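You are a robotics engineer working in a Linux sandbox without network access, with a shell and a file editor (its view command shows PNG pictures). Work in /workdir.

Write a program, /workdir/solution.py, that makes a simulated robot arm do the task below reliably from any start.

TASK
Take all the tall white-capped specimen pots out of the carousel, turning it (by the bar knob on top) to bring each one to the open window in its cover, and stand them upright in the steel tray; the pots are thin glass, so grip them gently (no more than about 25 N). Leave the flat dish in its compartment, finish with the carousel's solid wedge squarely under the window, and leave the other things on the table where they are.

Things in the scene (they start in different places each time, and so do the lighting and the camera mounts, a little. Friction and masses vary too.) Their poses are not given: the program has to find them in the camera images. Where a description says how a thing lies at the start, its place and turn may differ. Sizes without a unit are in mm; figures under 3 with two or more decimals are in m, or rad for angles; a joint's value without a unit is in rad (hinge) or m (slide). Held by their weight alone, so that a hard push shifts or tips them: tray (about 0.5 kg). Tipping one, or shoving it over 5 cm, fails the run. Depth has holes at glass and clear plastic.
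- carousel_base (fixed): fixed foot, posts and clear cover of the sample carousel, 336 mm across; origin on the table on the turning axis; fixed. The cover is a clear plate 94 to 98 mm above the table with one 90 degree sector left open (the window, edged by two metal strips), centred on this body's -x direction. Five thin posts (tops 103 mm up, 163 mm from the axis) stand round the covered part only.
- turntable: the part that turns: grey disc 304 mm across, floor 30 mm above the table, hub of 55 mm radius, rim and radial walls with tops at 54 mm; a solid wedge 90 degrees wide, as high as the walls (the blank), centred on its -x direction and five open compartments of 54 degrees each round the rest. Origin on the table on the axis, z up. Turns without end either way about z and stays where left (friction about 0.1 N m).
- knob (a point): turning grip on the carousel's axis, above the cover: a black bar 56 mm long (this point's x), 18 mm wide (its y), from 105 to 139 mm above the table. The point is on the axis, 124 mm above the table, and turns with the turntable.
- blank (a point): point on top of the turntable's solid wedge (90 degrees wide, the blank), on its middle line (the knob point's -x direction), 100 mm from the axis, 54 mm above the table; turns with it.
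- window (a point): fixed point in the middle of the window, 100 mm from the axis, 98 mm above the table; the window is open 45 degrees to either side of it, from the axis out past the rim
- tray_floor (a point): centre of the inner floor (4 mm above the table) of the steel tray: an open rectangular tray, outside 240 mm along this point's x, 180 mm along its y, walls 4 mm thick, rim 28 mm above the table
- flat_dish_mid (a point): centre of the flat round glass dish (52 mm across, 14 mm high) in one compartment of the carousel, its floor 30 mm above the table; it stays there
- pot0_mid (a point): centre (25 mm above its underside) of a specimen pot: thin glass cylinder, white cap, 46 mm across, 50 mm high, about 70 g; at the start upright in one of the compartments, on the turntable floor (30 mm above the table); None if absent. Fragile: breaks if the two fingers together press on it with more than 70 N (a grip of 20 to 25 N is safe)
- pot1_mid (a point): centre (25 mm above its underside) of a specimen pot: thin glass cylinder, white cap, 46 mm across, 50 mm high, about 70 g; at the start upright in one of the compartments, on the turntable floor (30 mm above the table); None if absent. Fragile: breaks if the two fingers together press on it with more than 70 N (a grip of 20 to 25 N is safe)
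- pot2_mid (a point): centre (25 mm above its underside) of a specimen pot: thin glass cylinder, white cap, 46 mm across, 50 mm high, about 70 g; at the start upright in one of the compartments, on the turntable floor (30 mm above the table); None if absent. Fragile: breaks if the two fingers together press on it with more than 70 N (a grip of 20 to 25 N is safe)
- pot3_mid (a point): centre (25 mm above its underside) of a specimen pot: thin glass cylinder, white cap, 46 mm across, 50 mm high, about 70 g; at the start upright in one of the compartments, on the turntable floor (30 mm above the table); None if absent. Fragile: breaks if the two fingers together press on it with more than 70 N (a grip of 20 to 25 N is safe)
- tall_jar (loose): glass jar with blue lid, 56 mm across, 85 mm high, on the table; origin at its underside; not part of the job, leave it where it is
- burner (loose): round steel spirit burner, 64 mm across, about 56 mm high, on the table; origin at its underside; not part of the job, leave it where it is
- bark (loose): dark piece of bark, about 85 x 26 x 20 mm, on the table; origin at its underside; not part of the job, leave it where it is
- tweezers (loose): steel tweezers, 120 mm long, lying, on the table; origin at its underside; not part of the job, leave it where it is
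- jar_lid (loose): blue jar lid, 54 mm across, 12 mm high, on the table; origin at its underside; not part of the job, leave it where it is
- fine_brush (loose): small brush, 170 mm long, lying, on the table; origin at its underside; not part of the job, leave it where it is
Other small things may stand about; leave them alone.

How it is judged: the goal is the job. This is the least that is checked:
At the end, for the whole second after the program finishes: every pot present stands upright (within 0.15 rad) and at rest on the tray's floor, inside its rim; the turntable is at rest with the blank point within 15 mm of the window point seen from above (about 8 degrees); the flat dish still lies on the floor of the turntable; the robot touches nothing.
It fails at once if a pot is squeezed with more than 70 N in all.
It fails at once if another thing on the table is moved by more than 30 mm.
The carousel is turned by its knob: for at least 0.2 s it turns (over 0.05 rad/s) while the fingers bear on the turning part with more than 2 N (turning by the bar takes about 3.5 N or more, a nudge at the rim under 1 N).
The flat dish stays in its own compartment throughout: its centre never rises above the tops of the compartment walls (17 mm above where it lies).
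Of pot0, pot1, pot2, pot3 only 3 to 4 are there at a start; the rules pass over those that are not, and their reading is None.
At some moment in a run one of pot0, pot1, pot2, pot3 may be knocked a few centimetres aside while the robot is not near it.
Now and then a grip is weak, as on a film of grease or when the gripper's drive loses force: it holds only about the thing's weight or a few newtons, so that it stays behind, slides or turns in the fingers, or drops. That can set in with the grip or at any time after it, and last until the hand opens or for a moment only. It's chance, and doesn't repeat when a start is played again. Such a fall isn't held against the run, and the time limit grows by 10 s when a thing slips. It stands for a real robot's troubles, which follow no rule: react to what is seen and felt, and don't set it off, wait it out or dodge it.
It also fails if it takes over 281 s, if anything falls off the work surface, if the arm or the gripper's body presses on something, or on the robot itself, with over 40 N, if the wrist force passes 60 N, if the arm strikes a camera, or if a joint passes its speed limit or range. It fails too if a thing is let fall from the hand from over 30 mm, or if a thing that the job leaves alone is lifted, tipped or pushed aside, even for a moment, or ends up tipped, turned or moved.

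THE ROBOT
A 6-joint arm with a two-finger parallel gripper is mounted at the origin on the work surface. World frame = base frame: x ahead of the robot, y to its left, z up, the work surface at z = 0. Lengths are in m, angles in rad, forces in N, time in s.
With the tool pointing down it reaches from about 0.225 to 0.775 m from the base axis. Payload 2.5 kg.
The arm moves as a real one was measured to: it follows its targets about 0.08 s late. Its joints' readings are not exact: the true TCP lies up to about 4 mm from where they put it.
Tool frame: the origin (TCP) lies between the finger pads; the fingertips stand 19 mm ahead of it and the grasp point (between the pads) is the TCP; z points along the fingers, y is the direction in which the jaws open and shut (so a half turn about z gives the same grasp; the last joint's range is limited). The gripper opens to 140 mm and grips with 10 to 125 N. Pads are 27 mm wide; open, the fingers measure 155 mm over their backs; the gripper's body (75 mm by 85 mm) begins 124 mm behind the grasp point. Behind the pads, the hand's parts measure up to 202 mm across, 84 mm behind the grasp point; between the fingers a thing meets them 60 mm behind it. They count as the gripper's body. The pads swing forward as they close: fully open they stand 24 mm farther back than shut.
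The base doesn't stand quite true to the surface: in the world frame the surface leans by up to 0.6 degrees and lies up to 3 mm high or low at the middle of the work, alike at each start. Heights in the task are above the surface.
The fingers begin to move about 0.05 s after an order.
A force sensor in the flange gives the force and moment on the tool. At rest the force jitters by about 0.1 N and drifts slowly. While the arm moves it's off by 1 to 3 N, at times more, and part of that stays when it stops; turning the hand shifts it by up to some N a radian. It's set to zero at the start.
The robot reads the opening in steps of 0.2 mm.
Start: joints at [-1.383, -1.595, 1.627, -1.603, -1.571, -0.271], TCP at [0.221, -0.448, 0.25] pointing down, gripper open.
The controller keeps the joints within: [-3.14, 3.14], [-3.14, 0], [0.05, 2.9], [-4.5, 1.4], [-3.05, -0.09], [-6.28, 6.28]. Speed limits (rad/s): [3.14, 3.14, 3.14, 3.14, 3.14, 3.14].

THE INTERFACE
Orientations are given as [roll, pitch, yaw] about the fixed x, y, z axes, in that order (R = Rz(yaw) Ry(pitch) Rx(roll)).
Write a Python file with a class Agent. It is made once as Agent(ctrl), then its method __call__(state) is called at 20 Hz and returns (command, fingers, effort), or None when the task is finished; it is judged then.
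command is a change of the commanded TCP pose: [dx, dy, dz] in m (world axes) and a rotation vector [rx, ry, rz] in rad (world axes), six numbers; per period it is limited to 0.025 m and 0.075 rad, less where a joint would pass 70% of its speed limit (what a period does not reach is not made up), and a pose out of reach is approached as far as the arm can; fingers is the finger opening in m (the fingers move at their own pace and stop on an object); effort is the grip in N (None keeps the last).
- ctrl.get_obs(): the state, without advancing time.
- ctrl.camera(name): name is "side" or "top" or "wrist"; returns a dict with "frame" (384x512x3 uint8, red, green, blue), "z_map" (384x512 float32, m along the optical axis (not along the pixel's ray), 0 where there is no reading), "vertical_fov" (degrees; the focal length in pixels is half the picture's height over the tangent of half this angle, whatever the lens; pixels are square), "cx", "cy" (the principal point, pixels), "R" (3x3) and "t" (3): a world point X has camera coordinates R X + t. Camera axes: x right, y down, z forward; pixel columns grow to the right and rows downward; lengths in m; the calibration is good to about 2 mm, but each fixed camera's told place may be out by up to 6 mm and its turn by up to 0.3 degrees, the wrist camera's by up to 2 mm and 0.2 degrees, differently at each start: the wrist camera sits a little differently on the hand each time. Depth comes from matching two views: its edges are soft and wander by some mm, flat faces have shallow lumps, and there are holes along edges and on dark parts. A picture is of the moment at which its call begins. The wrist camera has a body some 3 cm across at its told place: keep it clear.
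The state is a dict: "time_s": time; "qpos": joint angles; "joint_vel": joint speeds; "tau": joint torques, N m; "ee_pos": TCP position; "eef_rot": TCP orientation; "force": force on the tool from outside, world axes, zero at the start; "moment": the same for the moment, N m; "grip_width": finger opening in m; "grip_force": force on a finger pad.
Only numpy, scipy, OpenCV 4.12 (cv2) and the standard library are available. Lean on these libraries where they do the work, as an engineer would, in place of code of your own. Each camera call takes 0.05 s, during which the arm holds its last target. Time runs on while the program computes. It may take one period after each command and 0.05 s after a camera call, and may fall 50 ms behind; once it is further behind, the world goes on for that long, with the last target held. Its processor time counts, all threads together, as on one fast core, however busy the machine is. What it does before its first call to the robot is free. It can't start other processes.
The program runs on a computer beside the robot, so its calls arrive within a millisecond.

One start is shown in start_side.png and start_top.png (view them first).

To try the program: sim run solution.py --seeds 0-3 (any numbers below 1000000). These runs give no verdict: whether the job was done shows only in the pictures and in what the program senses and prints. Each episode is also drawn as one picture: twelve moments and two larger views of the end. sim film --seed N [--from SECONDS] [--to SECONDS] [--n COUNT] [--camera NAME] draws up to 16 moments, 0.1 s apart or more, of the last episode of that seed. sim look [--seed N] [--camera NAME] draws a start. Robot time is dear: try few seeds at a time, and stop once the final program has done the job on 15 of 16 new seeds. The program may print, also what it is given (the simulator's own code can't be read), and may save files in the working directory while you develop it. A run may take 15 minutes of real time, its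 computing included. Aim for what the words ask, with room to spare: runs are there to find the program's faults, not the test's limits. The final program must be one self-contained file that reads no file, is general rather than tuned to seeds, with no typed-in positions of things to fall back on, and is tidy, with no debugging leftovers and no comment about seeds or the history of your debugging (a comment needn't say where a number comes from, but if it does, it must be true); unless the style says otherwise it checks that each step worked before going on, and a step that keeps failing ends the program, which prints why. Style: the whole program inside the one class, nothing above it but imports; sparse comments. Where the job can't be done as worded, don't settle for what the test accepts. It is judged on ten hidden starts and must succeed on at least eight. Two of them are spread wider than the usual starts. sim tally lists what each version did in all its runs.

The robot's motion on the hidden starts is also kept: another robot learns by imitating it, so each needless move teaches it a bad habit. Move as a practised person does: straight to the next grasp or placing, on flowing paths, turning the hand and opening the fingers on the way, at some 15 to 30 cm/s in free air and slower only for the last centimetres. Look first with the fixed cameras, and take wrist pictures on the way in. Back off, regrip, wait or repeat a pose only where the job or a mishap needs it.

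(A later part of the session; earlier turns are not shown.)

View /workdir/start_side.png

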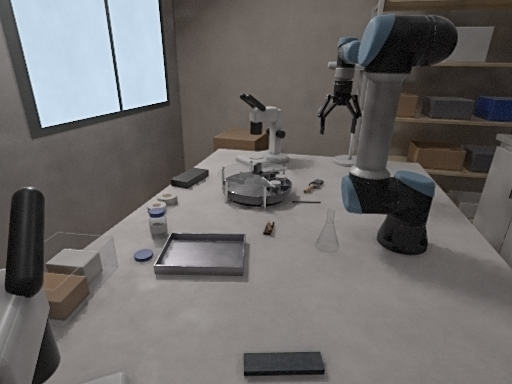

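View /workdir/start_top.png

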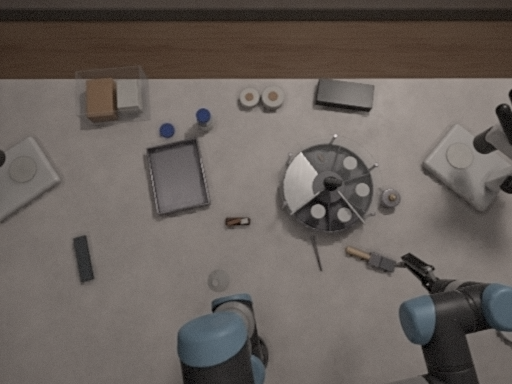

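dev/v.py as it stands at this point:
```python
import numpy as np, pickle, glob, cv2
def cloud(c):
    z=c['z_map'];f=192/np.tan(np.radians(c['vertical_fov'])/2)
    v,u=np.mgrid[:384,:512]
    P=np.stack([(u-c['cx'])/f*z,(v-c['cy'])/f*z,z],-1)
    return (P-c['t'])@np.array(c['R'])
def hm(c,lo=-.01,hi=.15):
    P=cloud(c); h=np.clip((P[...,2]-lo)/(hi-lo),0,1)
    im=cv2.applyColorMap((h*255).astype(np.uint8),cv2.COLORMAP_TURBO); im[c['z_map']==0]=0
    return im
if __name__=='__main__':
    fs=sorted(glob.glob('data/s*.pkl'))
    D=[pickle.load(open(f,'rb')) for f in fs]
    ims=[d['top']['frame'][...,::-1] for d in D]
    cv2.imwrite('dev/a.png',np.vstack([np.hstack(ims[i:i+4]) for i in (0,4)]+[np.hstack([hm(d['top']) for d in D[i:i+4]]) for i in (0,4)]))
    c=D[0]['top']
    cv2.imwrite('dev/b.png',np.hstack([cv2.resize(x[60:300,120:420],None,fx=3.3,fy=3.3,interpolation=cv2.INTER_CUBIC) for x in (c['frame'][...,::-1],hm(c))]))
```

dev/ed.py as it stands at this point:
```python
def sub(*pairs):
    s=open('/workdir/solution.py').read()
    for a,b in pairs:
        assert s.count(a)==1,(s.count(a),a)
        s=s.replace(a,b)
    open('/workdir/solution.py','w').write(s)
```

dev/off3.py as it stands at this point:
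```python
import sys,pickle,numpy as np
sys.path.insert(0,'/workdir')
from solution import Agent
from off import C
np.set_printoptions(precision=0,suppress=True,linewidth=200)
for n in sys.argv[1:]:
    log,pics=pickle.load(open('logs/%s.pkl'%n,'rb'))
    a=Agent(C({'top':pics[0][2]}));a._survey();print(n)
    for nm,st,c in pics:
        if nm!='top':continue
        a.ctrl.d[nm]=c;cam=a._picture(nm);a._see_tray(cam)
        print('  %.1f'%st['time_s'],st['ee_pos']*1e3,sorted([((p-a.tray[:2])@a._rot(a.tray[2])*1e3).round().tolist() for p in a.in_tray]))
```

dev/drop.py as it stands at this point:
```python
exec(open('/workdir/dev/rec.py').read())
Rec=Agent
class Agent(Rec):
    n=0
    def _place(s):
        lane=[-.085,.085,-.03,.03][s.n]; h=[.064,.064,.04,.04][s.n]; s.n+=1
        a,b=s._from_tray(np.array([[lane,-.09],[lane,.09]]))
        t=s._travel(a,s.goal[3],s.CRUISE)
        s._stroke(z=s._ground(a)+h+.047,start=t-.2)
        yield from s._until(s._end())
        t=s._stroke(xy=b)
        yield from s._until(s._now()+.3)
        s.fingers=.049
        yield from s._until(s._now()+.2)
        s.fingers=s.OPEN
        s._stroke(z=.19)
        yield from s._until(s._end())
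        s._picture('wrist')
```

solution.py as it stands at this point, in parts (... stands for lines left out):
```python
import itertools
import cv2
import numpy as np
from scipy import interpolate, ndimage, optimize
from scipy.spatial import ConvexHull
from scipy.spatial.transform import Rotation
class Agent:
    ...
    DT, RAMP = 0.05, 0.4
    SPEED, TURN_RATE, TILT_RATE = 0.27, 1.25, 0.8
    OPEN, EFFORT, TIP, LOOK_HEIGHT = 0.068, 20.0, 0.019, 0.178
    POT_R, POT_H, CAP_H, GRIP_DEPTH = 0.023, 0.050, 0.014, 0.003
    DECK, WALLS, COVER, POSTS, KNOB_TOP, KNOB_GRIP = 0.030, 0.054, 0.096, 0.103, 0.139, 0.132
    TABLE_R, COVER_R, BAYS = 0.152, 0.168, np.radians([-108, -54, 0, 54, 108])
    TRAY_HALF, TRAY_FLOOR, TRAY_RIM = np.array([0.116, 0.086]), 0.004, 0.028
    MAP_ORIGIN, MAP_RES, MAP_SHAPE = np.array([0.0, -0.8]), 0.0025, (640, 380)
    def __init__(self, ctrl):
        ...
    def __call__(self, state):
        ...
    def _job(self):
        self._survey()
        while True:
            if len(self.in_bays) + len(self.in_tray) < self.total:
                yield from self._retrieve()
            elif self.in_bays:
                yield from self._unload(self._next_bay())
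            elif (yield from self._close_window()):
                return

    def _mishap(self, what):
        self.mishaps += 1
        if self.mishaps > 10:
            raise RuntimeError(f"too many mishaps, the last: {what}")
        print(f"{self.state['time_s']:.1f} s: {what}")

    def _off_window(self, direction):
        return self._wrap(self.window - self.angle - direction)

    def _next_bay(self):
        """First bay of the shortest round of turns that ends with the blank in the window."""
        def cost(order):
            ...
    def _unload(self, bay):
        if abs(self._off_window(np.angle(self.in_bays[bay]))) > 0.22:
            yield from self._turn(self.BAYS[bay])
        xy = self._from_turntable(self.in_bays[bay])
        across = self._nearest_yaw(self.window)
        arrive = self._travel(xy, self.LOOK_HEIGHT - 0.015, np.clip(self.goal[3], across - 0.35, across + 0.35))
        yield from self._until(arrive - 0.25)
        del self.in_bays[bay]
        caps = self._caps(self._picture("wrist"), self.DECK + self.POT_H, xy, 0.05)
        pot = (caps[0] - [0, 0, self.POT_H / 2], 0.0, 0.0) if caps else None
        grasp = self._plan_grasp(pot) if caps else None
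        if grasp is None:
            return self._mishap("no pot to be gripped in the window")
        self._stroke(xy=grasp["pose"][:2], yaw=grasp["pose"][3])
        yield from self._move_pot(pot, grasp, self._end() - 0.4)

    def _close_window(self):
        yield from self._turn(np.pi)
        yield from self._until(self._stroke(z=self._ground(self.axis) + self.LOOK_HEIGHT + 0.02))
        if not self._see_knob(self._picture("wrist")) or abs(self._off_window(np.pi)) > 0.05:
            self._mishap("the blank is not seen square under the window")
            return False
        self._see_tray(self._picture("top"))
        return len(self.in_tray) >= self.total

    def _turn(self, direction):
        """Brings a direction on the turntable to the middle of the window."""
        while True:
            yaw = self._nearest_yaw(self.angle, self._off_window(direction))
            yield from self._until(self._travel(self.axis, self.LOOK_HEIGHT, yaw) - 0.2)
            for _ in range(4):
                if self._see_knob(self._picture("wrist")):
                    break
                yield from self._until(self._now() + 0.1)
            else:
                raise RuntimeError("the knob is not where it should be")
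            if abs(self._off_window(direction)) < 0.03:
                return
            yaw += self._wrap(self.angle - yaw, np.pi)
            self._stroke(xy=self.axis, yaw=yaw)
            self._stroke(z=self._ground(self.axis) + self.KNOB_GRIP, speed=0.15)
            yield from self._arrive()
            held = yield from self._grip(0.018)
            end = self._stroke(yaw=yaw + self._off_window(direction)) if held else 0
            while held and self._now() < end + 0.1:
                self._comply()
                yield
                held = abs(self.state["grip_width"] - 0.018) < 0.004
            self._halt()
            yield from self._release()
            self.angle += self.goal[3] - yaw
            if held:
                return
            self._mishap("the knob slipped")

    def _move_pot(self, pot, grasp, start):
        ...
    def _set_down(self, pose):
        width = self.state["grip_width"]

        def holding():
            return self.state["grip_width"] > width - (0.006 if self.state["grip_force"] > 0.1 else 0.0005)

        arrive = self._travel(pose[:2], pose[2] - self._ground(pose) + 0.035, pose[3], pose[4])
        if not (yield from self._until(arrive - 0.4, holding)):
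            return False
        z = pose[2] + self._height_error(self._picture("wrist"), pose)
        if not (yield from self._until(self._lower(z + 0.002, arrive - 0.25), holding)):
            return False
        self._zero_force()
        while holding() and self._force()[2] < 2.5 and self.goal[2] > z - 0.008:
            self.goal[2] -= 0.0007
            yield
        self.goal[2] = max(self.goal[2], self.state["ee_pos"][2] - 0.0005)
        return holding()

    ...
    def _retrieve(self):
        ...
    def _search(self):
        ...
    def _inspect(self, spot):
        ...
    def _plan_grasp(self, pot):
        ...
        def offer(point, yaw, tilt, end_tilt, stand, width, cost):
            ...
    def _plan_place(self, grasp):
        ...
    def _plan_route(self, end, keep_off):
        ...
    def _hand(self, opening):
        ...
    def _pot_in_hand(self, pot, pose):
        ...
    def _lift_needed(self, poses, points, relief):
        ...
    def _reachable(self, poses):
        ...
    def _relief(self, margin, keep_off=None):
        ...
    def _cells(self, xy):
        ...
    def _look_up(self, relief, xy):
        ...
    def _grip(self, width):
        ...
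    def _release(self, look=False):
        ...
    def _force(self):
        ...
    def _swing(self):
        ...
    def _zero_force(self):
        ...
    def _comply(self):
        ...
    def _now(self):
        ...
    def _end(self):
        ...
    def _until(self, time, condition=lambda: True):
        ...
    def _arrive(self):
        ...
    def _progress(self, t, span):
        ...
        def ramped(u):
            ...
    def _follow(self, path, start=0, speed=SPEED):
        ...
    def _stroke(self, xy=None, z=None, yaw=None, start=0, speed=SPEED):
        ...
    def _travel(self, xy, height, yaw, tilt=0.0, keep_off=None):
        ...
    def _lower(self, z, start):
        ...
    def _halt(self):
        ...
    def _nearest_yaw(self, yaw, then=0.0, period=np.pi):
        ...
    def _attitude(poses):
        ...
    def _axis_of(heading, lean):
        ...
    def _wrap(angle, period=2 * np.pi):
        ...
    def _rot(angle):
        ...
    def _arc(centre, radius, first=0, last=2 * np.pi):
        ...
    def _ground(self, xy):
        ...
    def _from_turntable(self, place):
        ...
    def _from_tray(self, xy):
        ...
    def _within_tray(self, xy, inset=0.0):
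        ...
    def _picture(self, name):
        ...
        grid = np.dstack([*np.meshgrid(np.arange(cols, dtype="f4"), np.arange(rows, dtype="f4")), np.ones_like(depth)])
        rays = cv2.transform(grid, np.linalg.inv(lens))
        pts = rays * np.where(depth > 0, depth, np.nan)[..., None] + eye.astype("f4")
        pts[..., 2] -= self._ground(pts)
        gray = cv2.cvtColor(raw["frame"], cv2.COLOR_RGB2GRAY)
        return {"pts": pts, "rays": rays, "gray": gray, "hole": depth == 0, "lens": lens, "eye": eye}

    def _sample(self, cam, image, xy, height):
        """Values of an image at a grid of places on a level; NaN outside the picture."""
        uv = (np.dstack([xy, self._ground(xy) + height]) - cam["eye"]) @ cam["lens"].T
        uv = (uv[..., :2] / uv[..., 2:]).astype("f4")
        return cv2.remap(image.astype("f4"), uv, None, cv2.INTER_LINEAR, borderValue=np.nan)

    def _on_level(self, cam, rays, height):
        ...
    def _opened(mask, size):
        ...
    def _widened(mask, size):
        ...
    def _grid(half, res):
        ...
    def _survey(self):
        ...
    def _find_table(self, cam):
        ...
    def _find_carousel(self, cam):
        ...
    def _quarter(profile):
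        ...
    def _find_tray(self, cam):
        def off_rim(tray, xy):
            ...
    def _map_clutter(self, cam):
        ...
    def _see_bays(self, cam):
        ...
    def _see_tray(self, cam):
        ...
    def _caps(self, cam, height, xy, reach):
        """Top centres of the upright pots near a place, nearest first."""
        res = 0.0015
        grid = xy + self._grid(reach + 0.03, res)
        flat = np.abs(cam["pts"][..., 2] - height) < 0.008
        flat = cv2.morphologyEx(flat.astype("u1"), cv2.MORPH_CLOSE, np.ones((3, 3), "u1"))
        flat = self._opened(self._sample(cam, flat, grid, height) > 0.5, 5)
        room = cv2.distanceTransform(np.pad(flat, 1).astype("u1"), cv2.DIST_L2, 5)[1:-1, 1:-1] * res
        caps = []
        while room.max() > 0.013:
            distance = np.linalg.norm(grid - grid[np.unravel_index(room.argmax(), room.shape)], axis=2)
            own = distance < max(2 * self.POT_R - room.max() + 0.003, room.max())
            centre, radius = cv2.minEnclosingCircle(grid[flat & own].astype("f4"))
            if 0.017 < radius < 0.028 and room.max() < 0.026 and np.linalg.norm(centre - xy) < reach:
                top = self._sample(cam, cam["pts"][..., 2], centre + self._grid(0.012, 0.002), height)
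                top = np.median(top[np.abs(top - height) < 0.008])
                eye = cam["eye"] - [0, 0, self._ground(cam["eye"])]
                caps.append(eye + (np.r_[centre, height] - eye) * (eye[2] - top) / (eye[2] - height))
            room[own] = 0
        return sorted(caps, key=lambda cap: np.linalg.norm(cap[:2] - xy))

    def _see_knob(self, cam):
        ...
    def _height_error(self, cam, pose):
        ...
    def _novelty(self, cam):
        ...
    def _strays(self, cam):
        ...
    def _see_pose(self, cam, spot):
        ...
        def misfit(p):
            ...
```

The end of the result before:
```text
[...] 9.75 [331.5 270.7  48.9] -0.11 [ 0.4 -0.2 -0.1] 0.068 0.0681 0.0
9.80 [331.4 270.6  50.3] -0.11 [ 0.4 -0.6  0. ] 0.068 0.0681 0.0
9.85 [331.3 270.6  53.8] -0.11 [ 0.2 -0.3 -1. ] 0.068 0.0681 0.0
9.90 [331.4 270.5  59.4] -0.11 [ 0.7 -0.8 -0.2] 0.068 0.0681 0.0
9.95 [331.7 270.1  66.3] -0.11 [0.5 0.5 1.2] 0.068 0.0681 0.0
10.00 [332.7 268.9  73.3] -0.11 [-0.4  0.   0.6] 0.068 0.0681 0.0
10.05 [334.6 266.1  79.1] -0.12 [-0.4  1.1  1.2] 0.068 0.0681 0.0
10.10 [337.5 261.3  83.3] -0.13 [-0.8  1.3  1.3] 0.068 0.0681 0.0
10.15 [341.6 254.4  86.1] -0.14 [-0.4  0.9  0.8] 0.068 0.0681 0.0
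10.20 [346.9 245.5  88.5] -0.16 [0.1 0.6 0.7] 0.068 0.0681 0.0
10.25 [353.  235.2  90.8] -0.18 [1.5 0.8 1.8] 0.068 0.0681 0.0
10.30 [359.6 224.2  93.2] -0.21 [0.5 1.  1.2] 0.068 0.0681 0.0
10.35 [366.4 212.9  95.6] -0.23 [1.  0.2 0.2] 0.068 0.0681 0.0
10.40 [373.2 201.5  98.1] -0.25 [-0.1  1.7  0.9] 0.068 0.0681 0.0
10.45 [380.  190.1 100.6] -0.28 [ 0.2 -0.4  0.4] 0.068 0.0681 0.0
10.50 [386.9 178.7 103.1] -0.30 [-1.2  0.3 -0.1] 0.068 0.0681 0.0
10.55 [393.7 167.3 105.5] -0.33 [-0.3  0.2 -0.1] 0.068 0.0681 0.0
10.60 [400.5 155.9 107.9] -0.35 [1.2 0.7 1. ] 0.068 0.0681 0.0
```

```bash
cd /workdir; cat > dev/v4.py <<'E'
import pickle,cv2,numpy as np
from v import hm
log,pics=pickle.load(open('logs/16248_13661.pkl','rb'))
T=[p for p in pics if p[0]=='top'][-2:]
cv2.imwrite('dev/a.png',np.hstack([cv2.resize(x[150:240,85:175],None,fx=5,fy=5,interpolation=cv2.INTER_NEAREST) for p in T for x in (p[2]['frame'][...,::-1],hm(p[2],0,.08))]))
E
python3 dev/v4.py
```

View /workdir/dev/a.png

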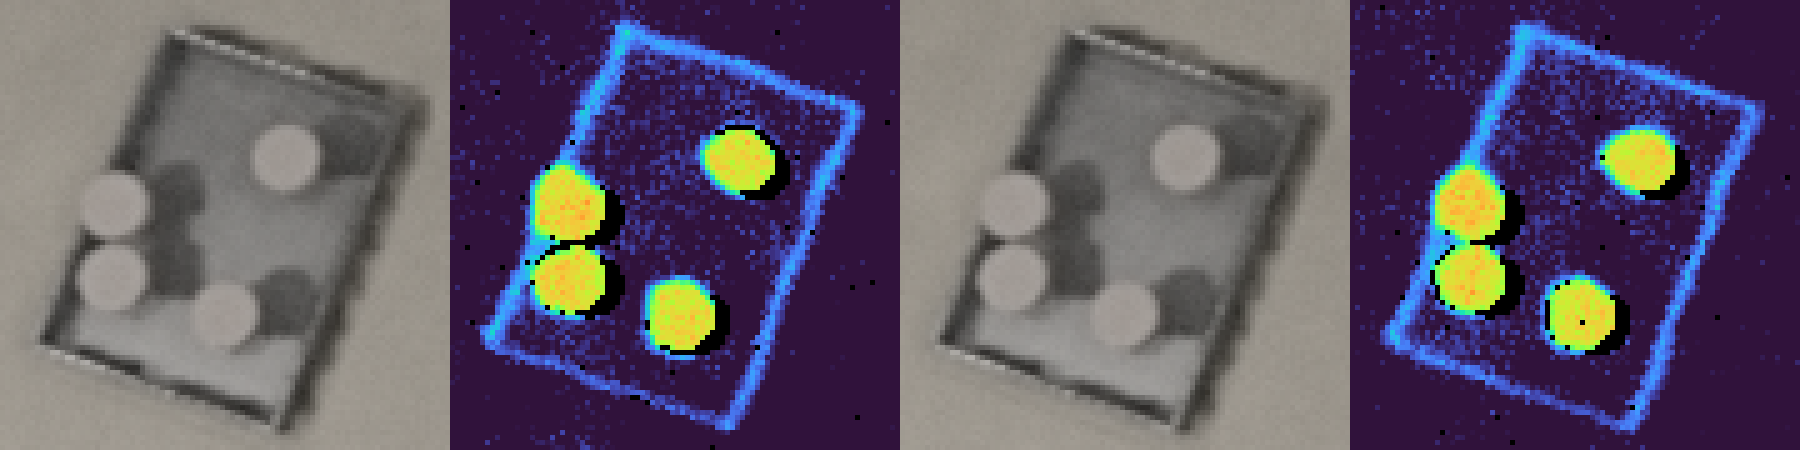

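```bash
cd /workdir; cat > dev/e2.py <<'E'
from ed import sub
s=open('/workdir/solution.py').read()
a=s.index("        caps = []\n        while room.max()"); b=s.index("        return sorted(caps, key=lambda cap")
sub((s[a:b],'''        peaks = []
        while room.max() > 0.013:
            peaks.append(grid[np.unravel_index(room.argmax(), room.shape)])
            room[np.linalg.norm(grid - peaks[-1], axis=2) < 0.032] = 0
        surface, eye, caps = grid[flat], cam["eye"] - [0, 0, self._ground(cam["eye"])], []
        distances = np.array([np.linalg.norm(surface - peak, axis=1) for peak in peaks])
        for distance in distances:
            own = surface[(distance < 0.035) & (distance == distances.min(0))]
            centre, radius = cv2.minEnclosingCircle(own.astype("f4"))
            top = self._sample(cam, cam["pts"][..., 2], centre + self._grid(0.012, 0.002), height)
            top = top[np.abs(top - height) < band]
            if 0.018 < radius < 0.030 and len(top) and np.linalg.norm(centre - xy) < reach:
                caps.append(eye + (np.r_[centre, height] - eye) * (eye[2] - np.median(top)) / (eye[2] - height))
'''),
("        res = 0.0015\n","        res, band = 0.0015, 0.011\n"),
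('flat = np.abs(cam["pts"][..., 2] - height) < 0.008','flat = np.abs(cam["pts"][..., 2] - height) < band'),
('''            yield from self._turn(self.BAYS[bay])
''','''            yield from self._turn(self.BAYS[bay])
        if self._pot_missing():
            return
'''),
('''            if len(self.in_bays) + len(self.in_tray) < self.total:
''','''            if self._pot_missing():
'''),
('''    def _off_window(''','''    def _pot_missing(self):
        return len(self.in_bays) + len(self.in_tray) < self.total

    def _off_window('''),
('''        return len(self.in_tray) >= self.total''','''        return not self._pot_missing()'''),
('''        yield from self._until(arrive - 0.25)
        del self.in_bays[bay]
        caps = self._caps(self._picture("wrist"), self.DECK + self.POT_H, xy, 0.05)
''','''        caps = yield from self._glimpse(arrive - 0.35, lambda cam: self._caps(cam, self.DECK + self.POT_H, xy, 0.05))
        del self.in_bays[bay]
'''),
('''        yield from self._move_pot(pot, grasp, self._end() - 0.4)''','''        yield from self._move_pot(pot, grasp, self._end() - 0.45)'''),
('''            yield from self._until(self._travel(self.axis, self.LOOK_HEIGHT, yaw) - 0.2)
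            for _ in range(4):
                if self._see_knob(self._picture("wrist")):
                    break
                yield from self._until(self._now() + 0.1)
            else:
''','''            arrive = self._travel(self.axis, self.LOOK_HEIGHT, yaw)
            if not (yield from self._glimpse(arrive - 0.35, self._see_knob)):
'''),
('''        yield from self._until(self._stroke(z=self._ground(self.axis) + self.LOOK_HEIGHT + 0.02))
        if not self._see_knob(self._picture("wrist")) or abs''','''        risen = self._stroke(z=self._ground(self.axis) + self.LOOK_HEIGHT + 0.01)
        if not (yield from self._glimpse(risen, self._see_knob)) or abs'''),
('''    def _sample(self, cam''','''    def _glimpse(self, time, see):
        """Takes wrist pictures from a time on, until the fingers no longer hide what is sought."""
        for _ in range(5):
            yield from self._until(time)
            seen = see(self._picture("wrist"))
            if seen:
                return seen
            time = self._now() + 0.1
        return None

    def _sample(self, cam'''),
("self.goal[2] -= 0.0007","self.goal[2] -= 0.0005"),
("self._lower(z + 0.002, arrive - 0.25)","self._lower(z + 0.0015, arrive - 0.25)"),
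)
E
python3 dev/e2.py; python3 dev/off3.py 16248_13661 | tail -3
cat > dev/drop.py <<'E'
exec(open('/workdir/dev/rec.py').read())
Rec=Agent
class Agent(Rec):
    done=()
    def _mishap(s,w):
        s.mishaps-=.7; super()._mishap(w)
    def _travel(s,xy,height,yaw,tilt=0.,keep_off=None):
        key=len(s.in_bays)
        if len(s.load) and key not in s.done:
            s.done+=(key,); rng=np.random.default_rng()
            s.goal_h=rng.choice([0.035,.09,.14])
            t=super()._travel(xy,height+s.goal_h-.035,yaw,tilt,keep_off)
            s.drop=s._now()+(t-s._now())*rng.uniform(.1,.8); print('inject',round(s.goal_h,3),round((s.drop-s._now())/(t-s._now()),2))
            return t
        return super()._travel(xy,height,yaw,tilt,keep_off)
    drop=1e9
    def __call__(s,st):
        r=super().__call__(st)
        if r is not None and 0<s._now()-s.drop<.22: r=(r[0],.06,r[2])
        return r
E
sim run dev/drop.py --seeds 12-14
```

```text
  44.4 [569. 328.  52.] [[-48.0, -39.0], [61.0, -38.0], [61.0, 45.0]]
  47.9 [ 502. -242.  128.] [[-52.0, 38.0], [15.0, -61.0], [59.0, -38.0], [59.0, 40.0]]
  50.5 [ 502. -242.  194.] [[-53.0, 40.0], [13.0, -57.0], [57.0, 41.0], [58.0, -38.0]]
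seed 12: stopped at 75.50 s: the program stopped with an error, or used up its computing time (75.5 s)
  peaks (forces smoothed over 0.04 s; joint_speed as a share of its limit): {'wrist_N': 13.76, 'joint_speed': 0.7}
  printed:
    Traceback (most recent call last):
      File "/workdir/dev/drop.py", line 18, in __call__
        r=super().__call__(st)
      File "<string>", line 15, in __call__
      File "<string>", line 19, in save
    OSError: [Errno 27] File too large
    LOG 16502_22829
    inject 0.035 0.69
    8.7 s: the pot slipped out of the fingers
    Found a pot at [0.394 0.262 0.028], leaning 0 deg
    inject 0.09 0.56
    19.9 s: the pot slipped out of the fingers
    Found a pot at [0.391 0.153 0.021], leaning 90 deg
    inject 0.035 0.71
    37.1 s: the pot slipped out of the fingers
    Found a pot at [0.487 0.268 0.024], leaning 90 deg
    inject 0.14 0.63
    54.4 s: the pot slipped out of the fingers
    Found a pot at [0.435 0.234 0.036], leaning 57 deg
    56.6 s: no room for the fingers round the pot
    Found a pot at [0.435 0.233 0.036], leaning 55 deg
    57.2 s: no room for the fingers round the pot
    Found a pot at [0.435 0.233 0.036], leaning 56 deg
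    57.9 s: no room for the fingers round the pot
    Found a pot at [0.435 0.234 0.036], leaning 56 deg
    58.5 s: no room for the fingers round the pot
    Found a pot at [0.434 0.234 0.036], leaning 56 deg
    59.2 s: no room for the fingers round the pot
    Found a pot at [0.435 0.234 0.036], leaning 55 deg
    59.9 s: no room for the fingers round the pot
    Found a pot at [0.436 0.234 0.036], leaning 55 deg
    60.5 s: no room for the fingers round the pot
    Found a pot at [0.435 0.234 0.036], leaning 56 deg
    61.1 s: no room for the fingers round the pot
    Found a pot at [0.435 0.234 0.036], leaning 55 deg
    61.8 s: no room for the fingers round the pot
    Found a pot at [0.435 0.233 0.036], leaning 55 deg
    62.5 s: no room for the fingers round the pot
    Found a pot at [0.435 0.233 0.036], leaning 56 deg
    63.1 s: no room for the fingers round the pot
    Found a pot at [0.435 0.233 0.036], leaning 56 deg
    63.8 s: no room for the fingers round the pot
    Found a pot at [0.435 0.233 0.036], leaning 56 deg
    64.4 s: no room for the fingers round the pot
    Found a pot at [0.435 0.234 0.036], leaning 55 deg
    65.0 s: no room for the fingers round the pot
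    Found a pot at [0.435 0.234 0.036], leaning 56 deg
    65.7 s: no room for the fingers round the pot
    Found a pot at [0.435 0.234 0.036], leaning 57 deg
    66.3 s: no room for the fingers round the pot
    Found a pot at [0.435 0.234 0.036], leaning 56 deg
    67.0 s: no room for the fingers round the pot
    Found a pot at [0.435 0.234 0.036], leaning 56 deg
    67.7 s: no room for the fingers round the pot
    Found a pot at [0.435 0.233 0.036], leaning 55 deg
    68.3 s: no room for the fingers round the pot
    Found a pot at [0.435 0.234 0.036], leaning 56 deg
    69.0 s: no room for the fingers round the pot
    Found a pot at [0.435 0.234 0.036], leaning 55 deg
    69.6 s: no room for the fingers round the pot
    Found a pot at [0.434 0.234 0.036], leaning 56 deg
    70.2 s: no room for the fingers round the pot
    Found a pot at [0.434 0.233 0.036], leaning 56 deg
    70.9 s: no room for the fingers round the pot
    Found a pot at [0.435 0.233 0.036], leaning 56 deg
    71.5 s: no room for the fingers round the pot
    Found a pot at [0.435 0.233 0.036], leaning 55 deg
    72.2 s: no room for the fingers round the pot
    Found a pot at [0.435 0.234 0.036], leaning 56 deg
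    72.8 s: no room for the fingers round the pot
    Found a pot at [0.435 0.234 0.036], leaning 56 deg
    73.5 s: no room for the fingers round the pot
    Found a pot at [0.435 0.233 0.036], leaning 54 deg
    74.2 s: no room for the fingers round the pot
    Found a pot at [0.435 0.233 0.036], leaning 56 deg
    74.8 s: no room for the fingers round the pot
    Found a pot at [0.435 0.234 0.036], leaning 57 deg
    Stopped: too many mishaps, the last: no room for the fingers round the pot
seed 13: stopped at 91.15 s: the program stopped with an error, or used up its computing time (91.15 s)
  peaks (forces smoothed over 0.04 s; joint_speed as a share of its limit): {'wrist_N': 17.07, 'joint_speed': 0.58}
  printed:
    Traceback (most recent call last):
      File "/workdir/dev/drop.py", line 18, in __call__
        r=super().__call__(st)
      File "<string>", line 15, in __call__
      File "<string>", line 19, in save
    OSError: [Errno 27] File too large
    LOG 16502_22830
    inject 0.14 0.74
    5.4 s: the pot slipped out of the fingers
    Found a pot at [0.6   0.43  0.018], leaning 90 deg
    inject 0.09 0.34
    20.8 s: the pot slipped out of the fingers
    Found a pot at [0.45  0.103 0.02 ], leaning 90 deg
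    Found a pot at [0.42  0.175 0.022], leaning 90 deg
    inject 0.09 0.57
    43.5 s: the pot slipped out of the fingers
    Found a pot at [0.477 0.232 0.022], leaning 90 deg
    inject 0.035 0.76
    62.1 s: the pot slipped out of the fingers
    Found a pot at [0.532 0.299 0.029], leaning 180 deg
    64.5 s: no room for the fingers round the pot
    Found a pot at [0.569 0.332 0.028], leaning 0 deg
    Found a pot at [0.537 0.301 0.024], leaning 81 deg
    72.9 s: no room for the fingers round the pot
    Found a pot at [0.537 0.302 0.028], leaning 90 deg
    73.5 s: no room for the fingers round the pot
    Found a pot at [0.537 0.302 0.027], leaning 90 deg
    74.2 s: no room for the fingers round the pot
    Found a pot at [0.537 0.303 0.027], leaning 90 deg
    74.8 s: no room for the fingers round the pot
    Found a pot at [0.537 0.301 0.025], leaning 90 deg
    75.5 s: no room for the fingers round the pot
    Found a pot at [0.537 0.302 0.028], leaning 90 deg
    76.2 s: no room for the fingers round the pot
    Found a pot at [0.537 0.301 0.024], leaning 81 deg
    76.8 s: no room for the fingers round the pot
    Found a pot at [0.536 0.302 0.028], leaning 90 deg
    77.5 s: no room for the fingers round the pot
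    Found a pot at [0.537 0.302 0.025], leaning 90 deg
    78.1 s: no room for the fingers round the pot
    Found a pot at [0.537 0.304 0.027], leaning 90 deg
    78.8 s: no room for the fingers round the pot
    Found a pot at [0.537 0.302 0.024], leaning 90 deg
    79.4 s: no room for the fingers round the pot
    Found a pot at [0.537 0.304 0.027], leaning 90 deg
    80.0 s: no room for the fingers round the pot
    Found a pot at [0.538 0.3   0.024], leaning 80 deg
    80.7 s: no room for the fingers round the pot
    Found a pot at [0.538 0.301 0.023], leaning 79 deg
    81.3 s: no room for the fingers round the pot
    Found a pot at [0.537 0.302 0.027], leaning 90 deg
    82.0 s: no room for the fingers round the pot
    Found a pot at [0.537 0.302 0.024], leaning 90 deg
    82.7 s: no room for the fingers round the pot
    Found a pot at [0.537 0.302 0.025], leaning 90 deg
    83.3 s: no room for the fingers round the pot
    Found a pot at [0.537 0.303 0.027], leaning 90 deg
    84.0 s: no room for the fingers round the pot
    Found a pot at [0.536 0.302 0.028], leaning 90 deg
    84.6 s: no room for the fingers round the pot
    Found a pot at [0.536 0.302 0.028], leaning 90 deg
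    85.2 s: no room for the fingers round the pot
    Found a pot at [0.536 0.301 0.029], leaning 90 deg
    85.9 s: no room for the fingers round the pot
    Found a pot at [0.536 0.303 0.028], leaning 90 deg
    86.5 s: no room for the fingers round the pot
    Found a pot at [0.536 0.301 0.028], leaning 90 deg
    87.2 s: no room for the fingers round the pot
    Found a pot at [0.537 0.301 0.025], leaning 90 deg
    87.8 s: no room for the fingers round the pot
    Found a pot at [0.536 0.303 0.029], leaning 90 deg
    88.5 s: no room for the fingers round the pot
    Found a pot at [0.537 0.303 0.027], leaning 90 deg
    89.2 s: no room for the fingers round the pot
    Found a pot at [0.536 0.3   0.025], leaning 90 deg
    89.8 s: no room for the fingers round the pot
    Found a pot at [0.536 0.301 0.029], leaning 90 deg
    90.5 s: no room for the fingers round the pot
    Found a pot at [0.537 0.303 0.025], leaning 90 deg
    Stopped: too many mishaps, the last: no room for the fingers round the pot
seed 14: stopped at 80.90 s: the program stopped with an error, or used up its computing time (80.9 s)
  peaks (forces smoothed over 0.04 s; joint_speed as a share of its limit): {'wrist_N': 33.48, 'joint_speed': 0.52}
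  printed:
    Traceback (most recent call last):
      File "/workdir/dev/drop.py", line 18, in __call__
        r=super().__call__(st)
      File "<string>", line 15, in __call__
      File "<string>", line 19, in save
    OSError: [Errno 27] File too large
    LOG 16502_22831
    1.1 s: no pot to be gripped in the window
    Found a pot at [ 0.434 -0.294  0.046], leaning 0 deg
    1.3 s: no room for the fingers round the pot
    Found a pot at [ 0.431 -0.29   0.055], leaning 0 deg
    inject 0.14 0.6
    8.8 s: the pot slipped out of the fingers
    Found a pot at [0.53  0.114 0.023], leaning 90 deg
    inject 0.09 0.2
    24.2 s: the pot slipped out of the fingers
    Found a pot at [ 0.429 -0.312  0.052], leaning 90 deg
    Found a pot at [ 0.265 -0.357  0.022], leaning 90 deg
    inject 0.035 0.22
    46.3 s: the pot slipped out of the fingers
    Found a pot at [ 0.311 -0.25   0.021], leaning 90 deg
    inject 0.14 0.23
    61.7 s: the pot slipped out of the fingers
    Found a pot at [ 0.434 -0.307  0.052], leaning 90 deg
    Found a pot at [ 0.268 -0.354  0.022], leaning 90 deg
    Done: 4 pots in the tray, blank -0.1 deg off
seed 12 drawn, picture: /workdir/pics/film_23_12.png
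seed 13 drawn, picture: /workdir/pics/film_23_13.png
seed 14 drawn, picture: /workdir/pics/film_23_14.png
3 run
```

View /workdir/pics/film_23_12.png

View /workdir/pics/film_23_13.png

View /workdir/pics/film_23_14.png

```bash
cd /workdir; ls -la logs | tail -5; sim tally
```

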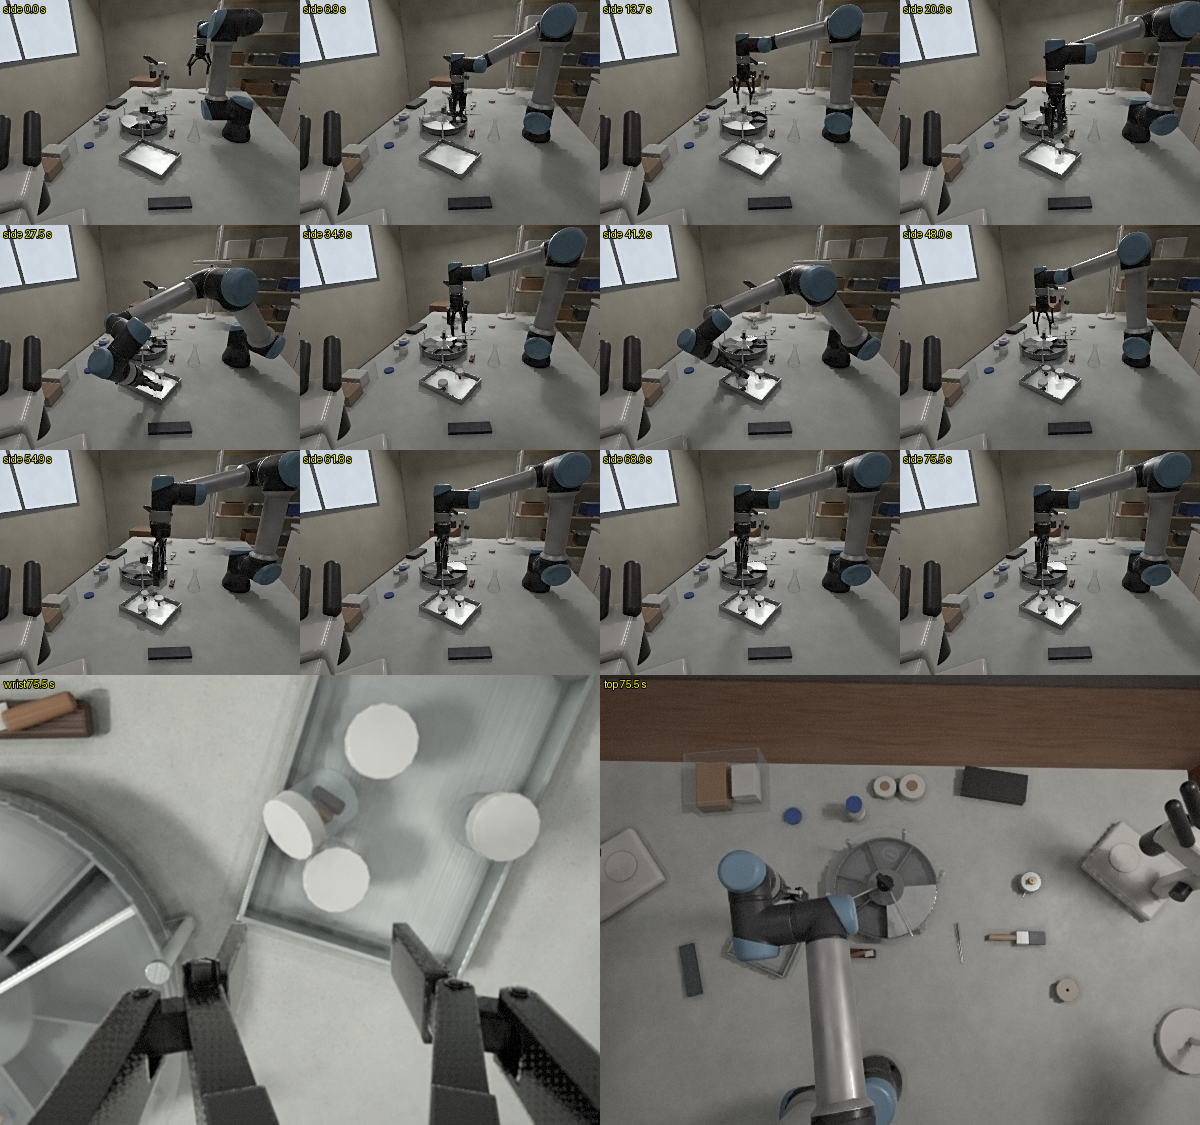

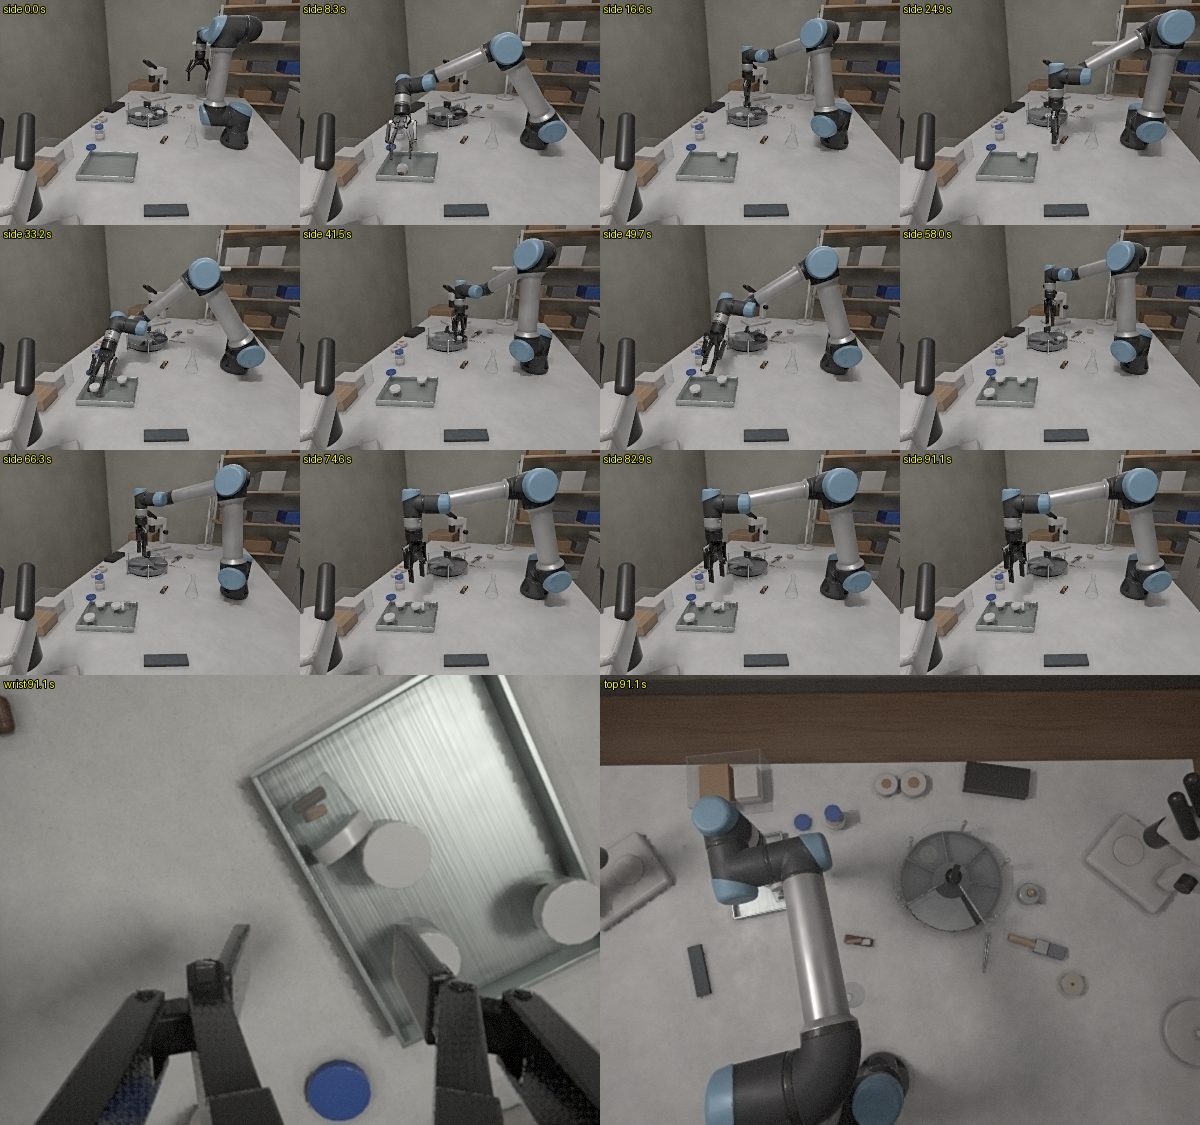

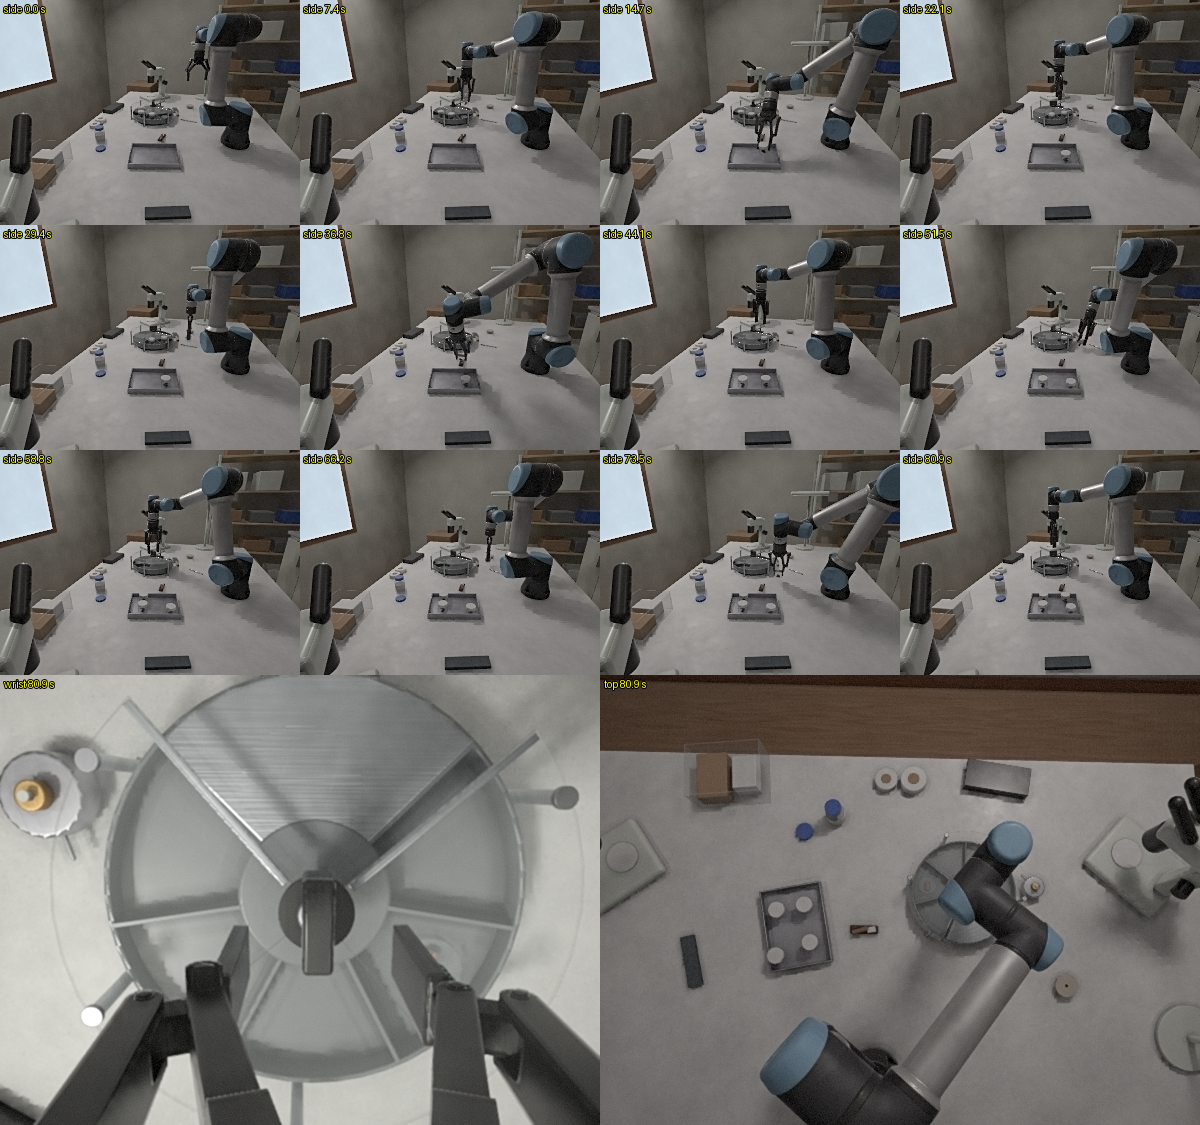

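```text
-rw-r--r-- 1 agent agent 37730828 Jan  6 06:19 16248_13660.pkl
-rw-r--r-- 1 agent agent 40561453 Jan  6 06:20 16248_13661.pkl
-rw-r--r-- 1 agent agent 67108864 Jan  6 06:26 16502_22829.pkl
-rw-r--r-- 1 agent agent 67108864 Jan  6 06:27 16502_22830.pkl
-rw-r--r-- 1 agent agent 67108864 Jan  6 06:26 16502_22831.pkl
version 1, dev/dump.py: 8 runs, on seeds 0-7; peak wrist force 0 N, highest fall 0 mm, largest shift of a thing to be left alone 0 mm
version 2, dev/ex.py: 1 runs, on seeds 0; peak wrist force 4 N, highest fall 0 mm, largest shift of a thing to be left alone 0 mm
version 3, dev/rec.py: 6 runs, on seeds 0-1,8-11; peak wrist force 19 N, highest fall 0 mm, largest shift of a thing to be left alone 0 mm
version 4, dev/drop.py: 3 runs, on seeds 2-4; peak wrist force 16 N, highest fall 105 mm, largest shift of a thing to be left alone 59 mm
version 5, dev/drop.py: 2 runs, on seeds 5,7; peak wrist force 13 N, highest fall 44 mm, largest shift of a thing to be left alone 0 mm
version 6, dev/drop.py: 3 runs, on seeds 12-14; peak wrist force 34 N, highest fall 98 mm, largest shift of a thing to be left alone 67 mm
The program as it stands hasn't run.
```

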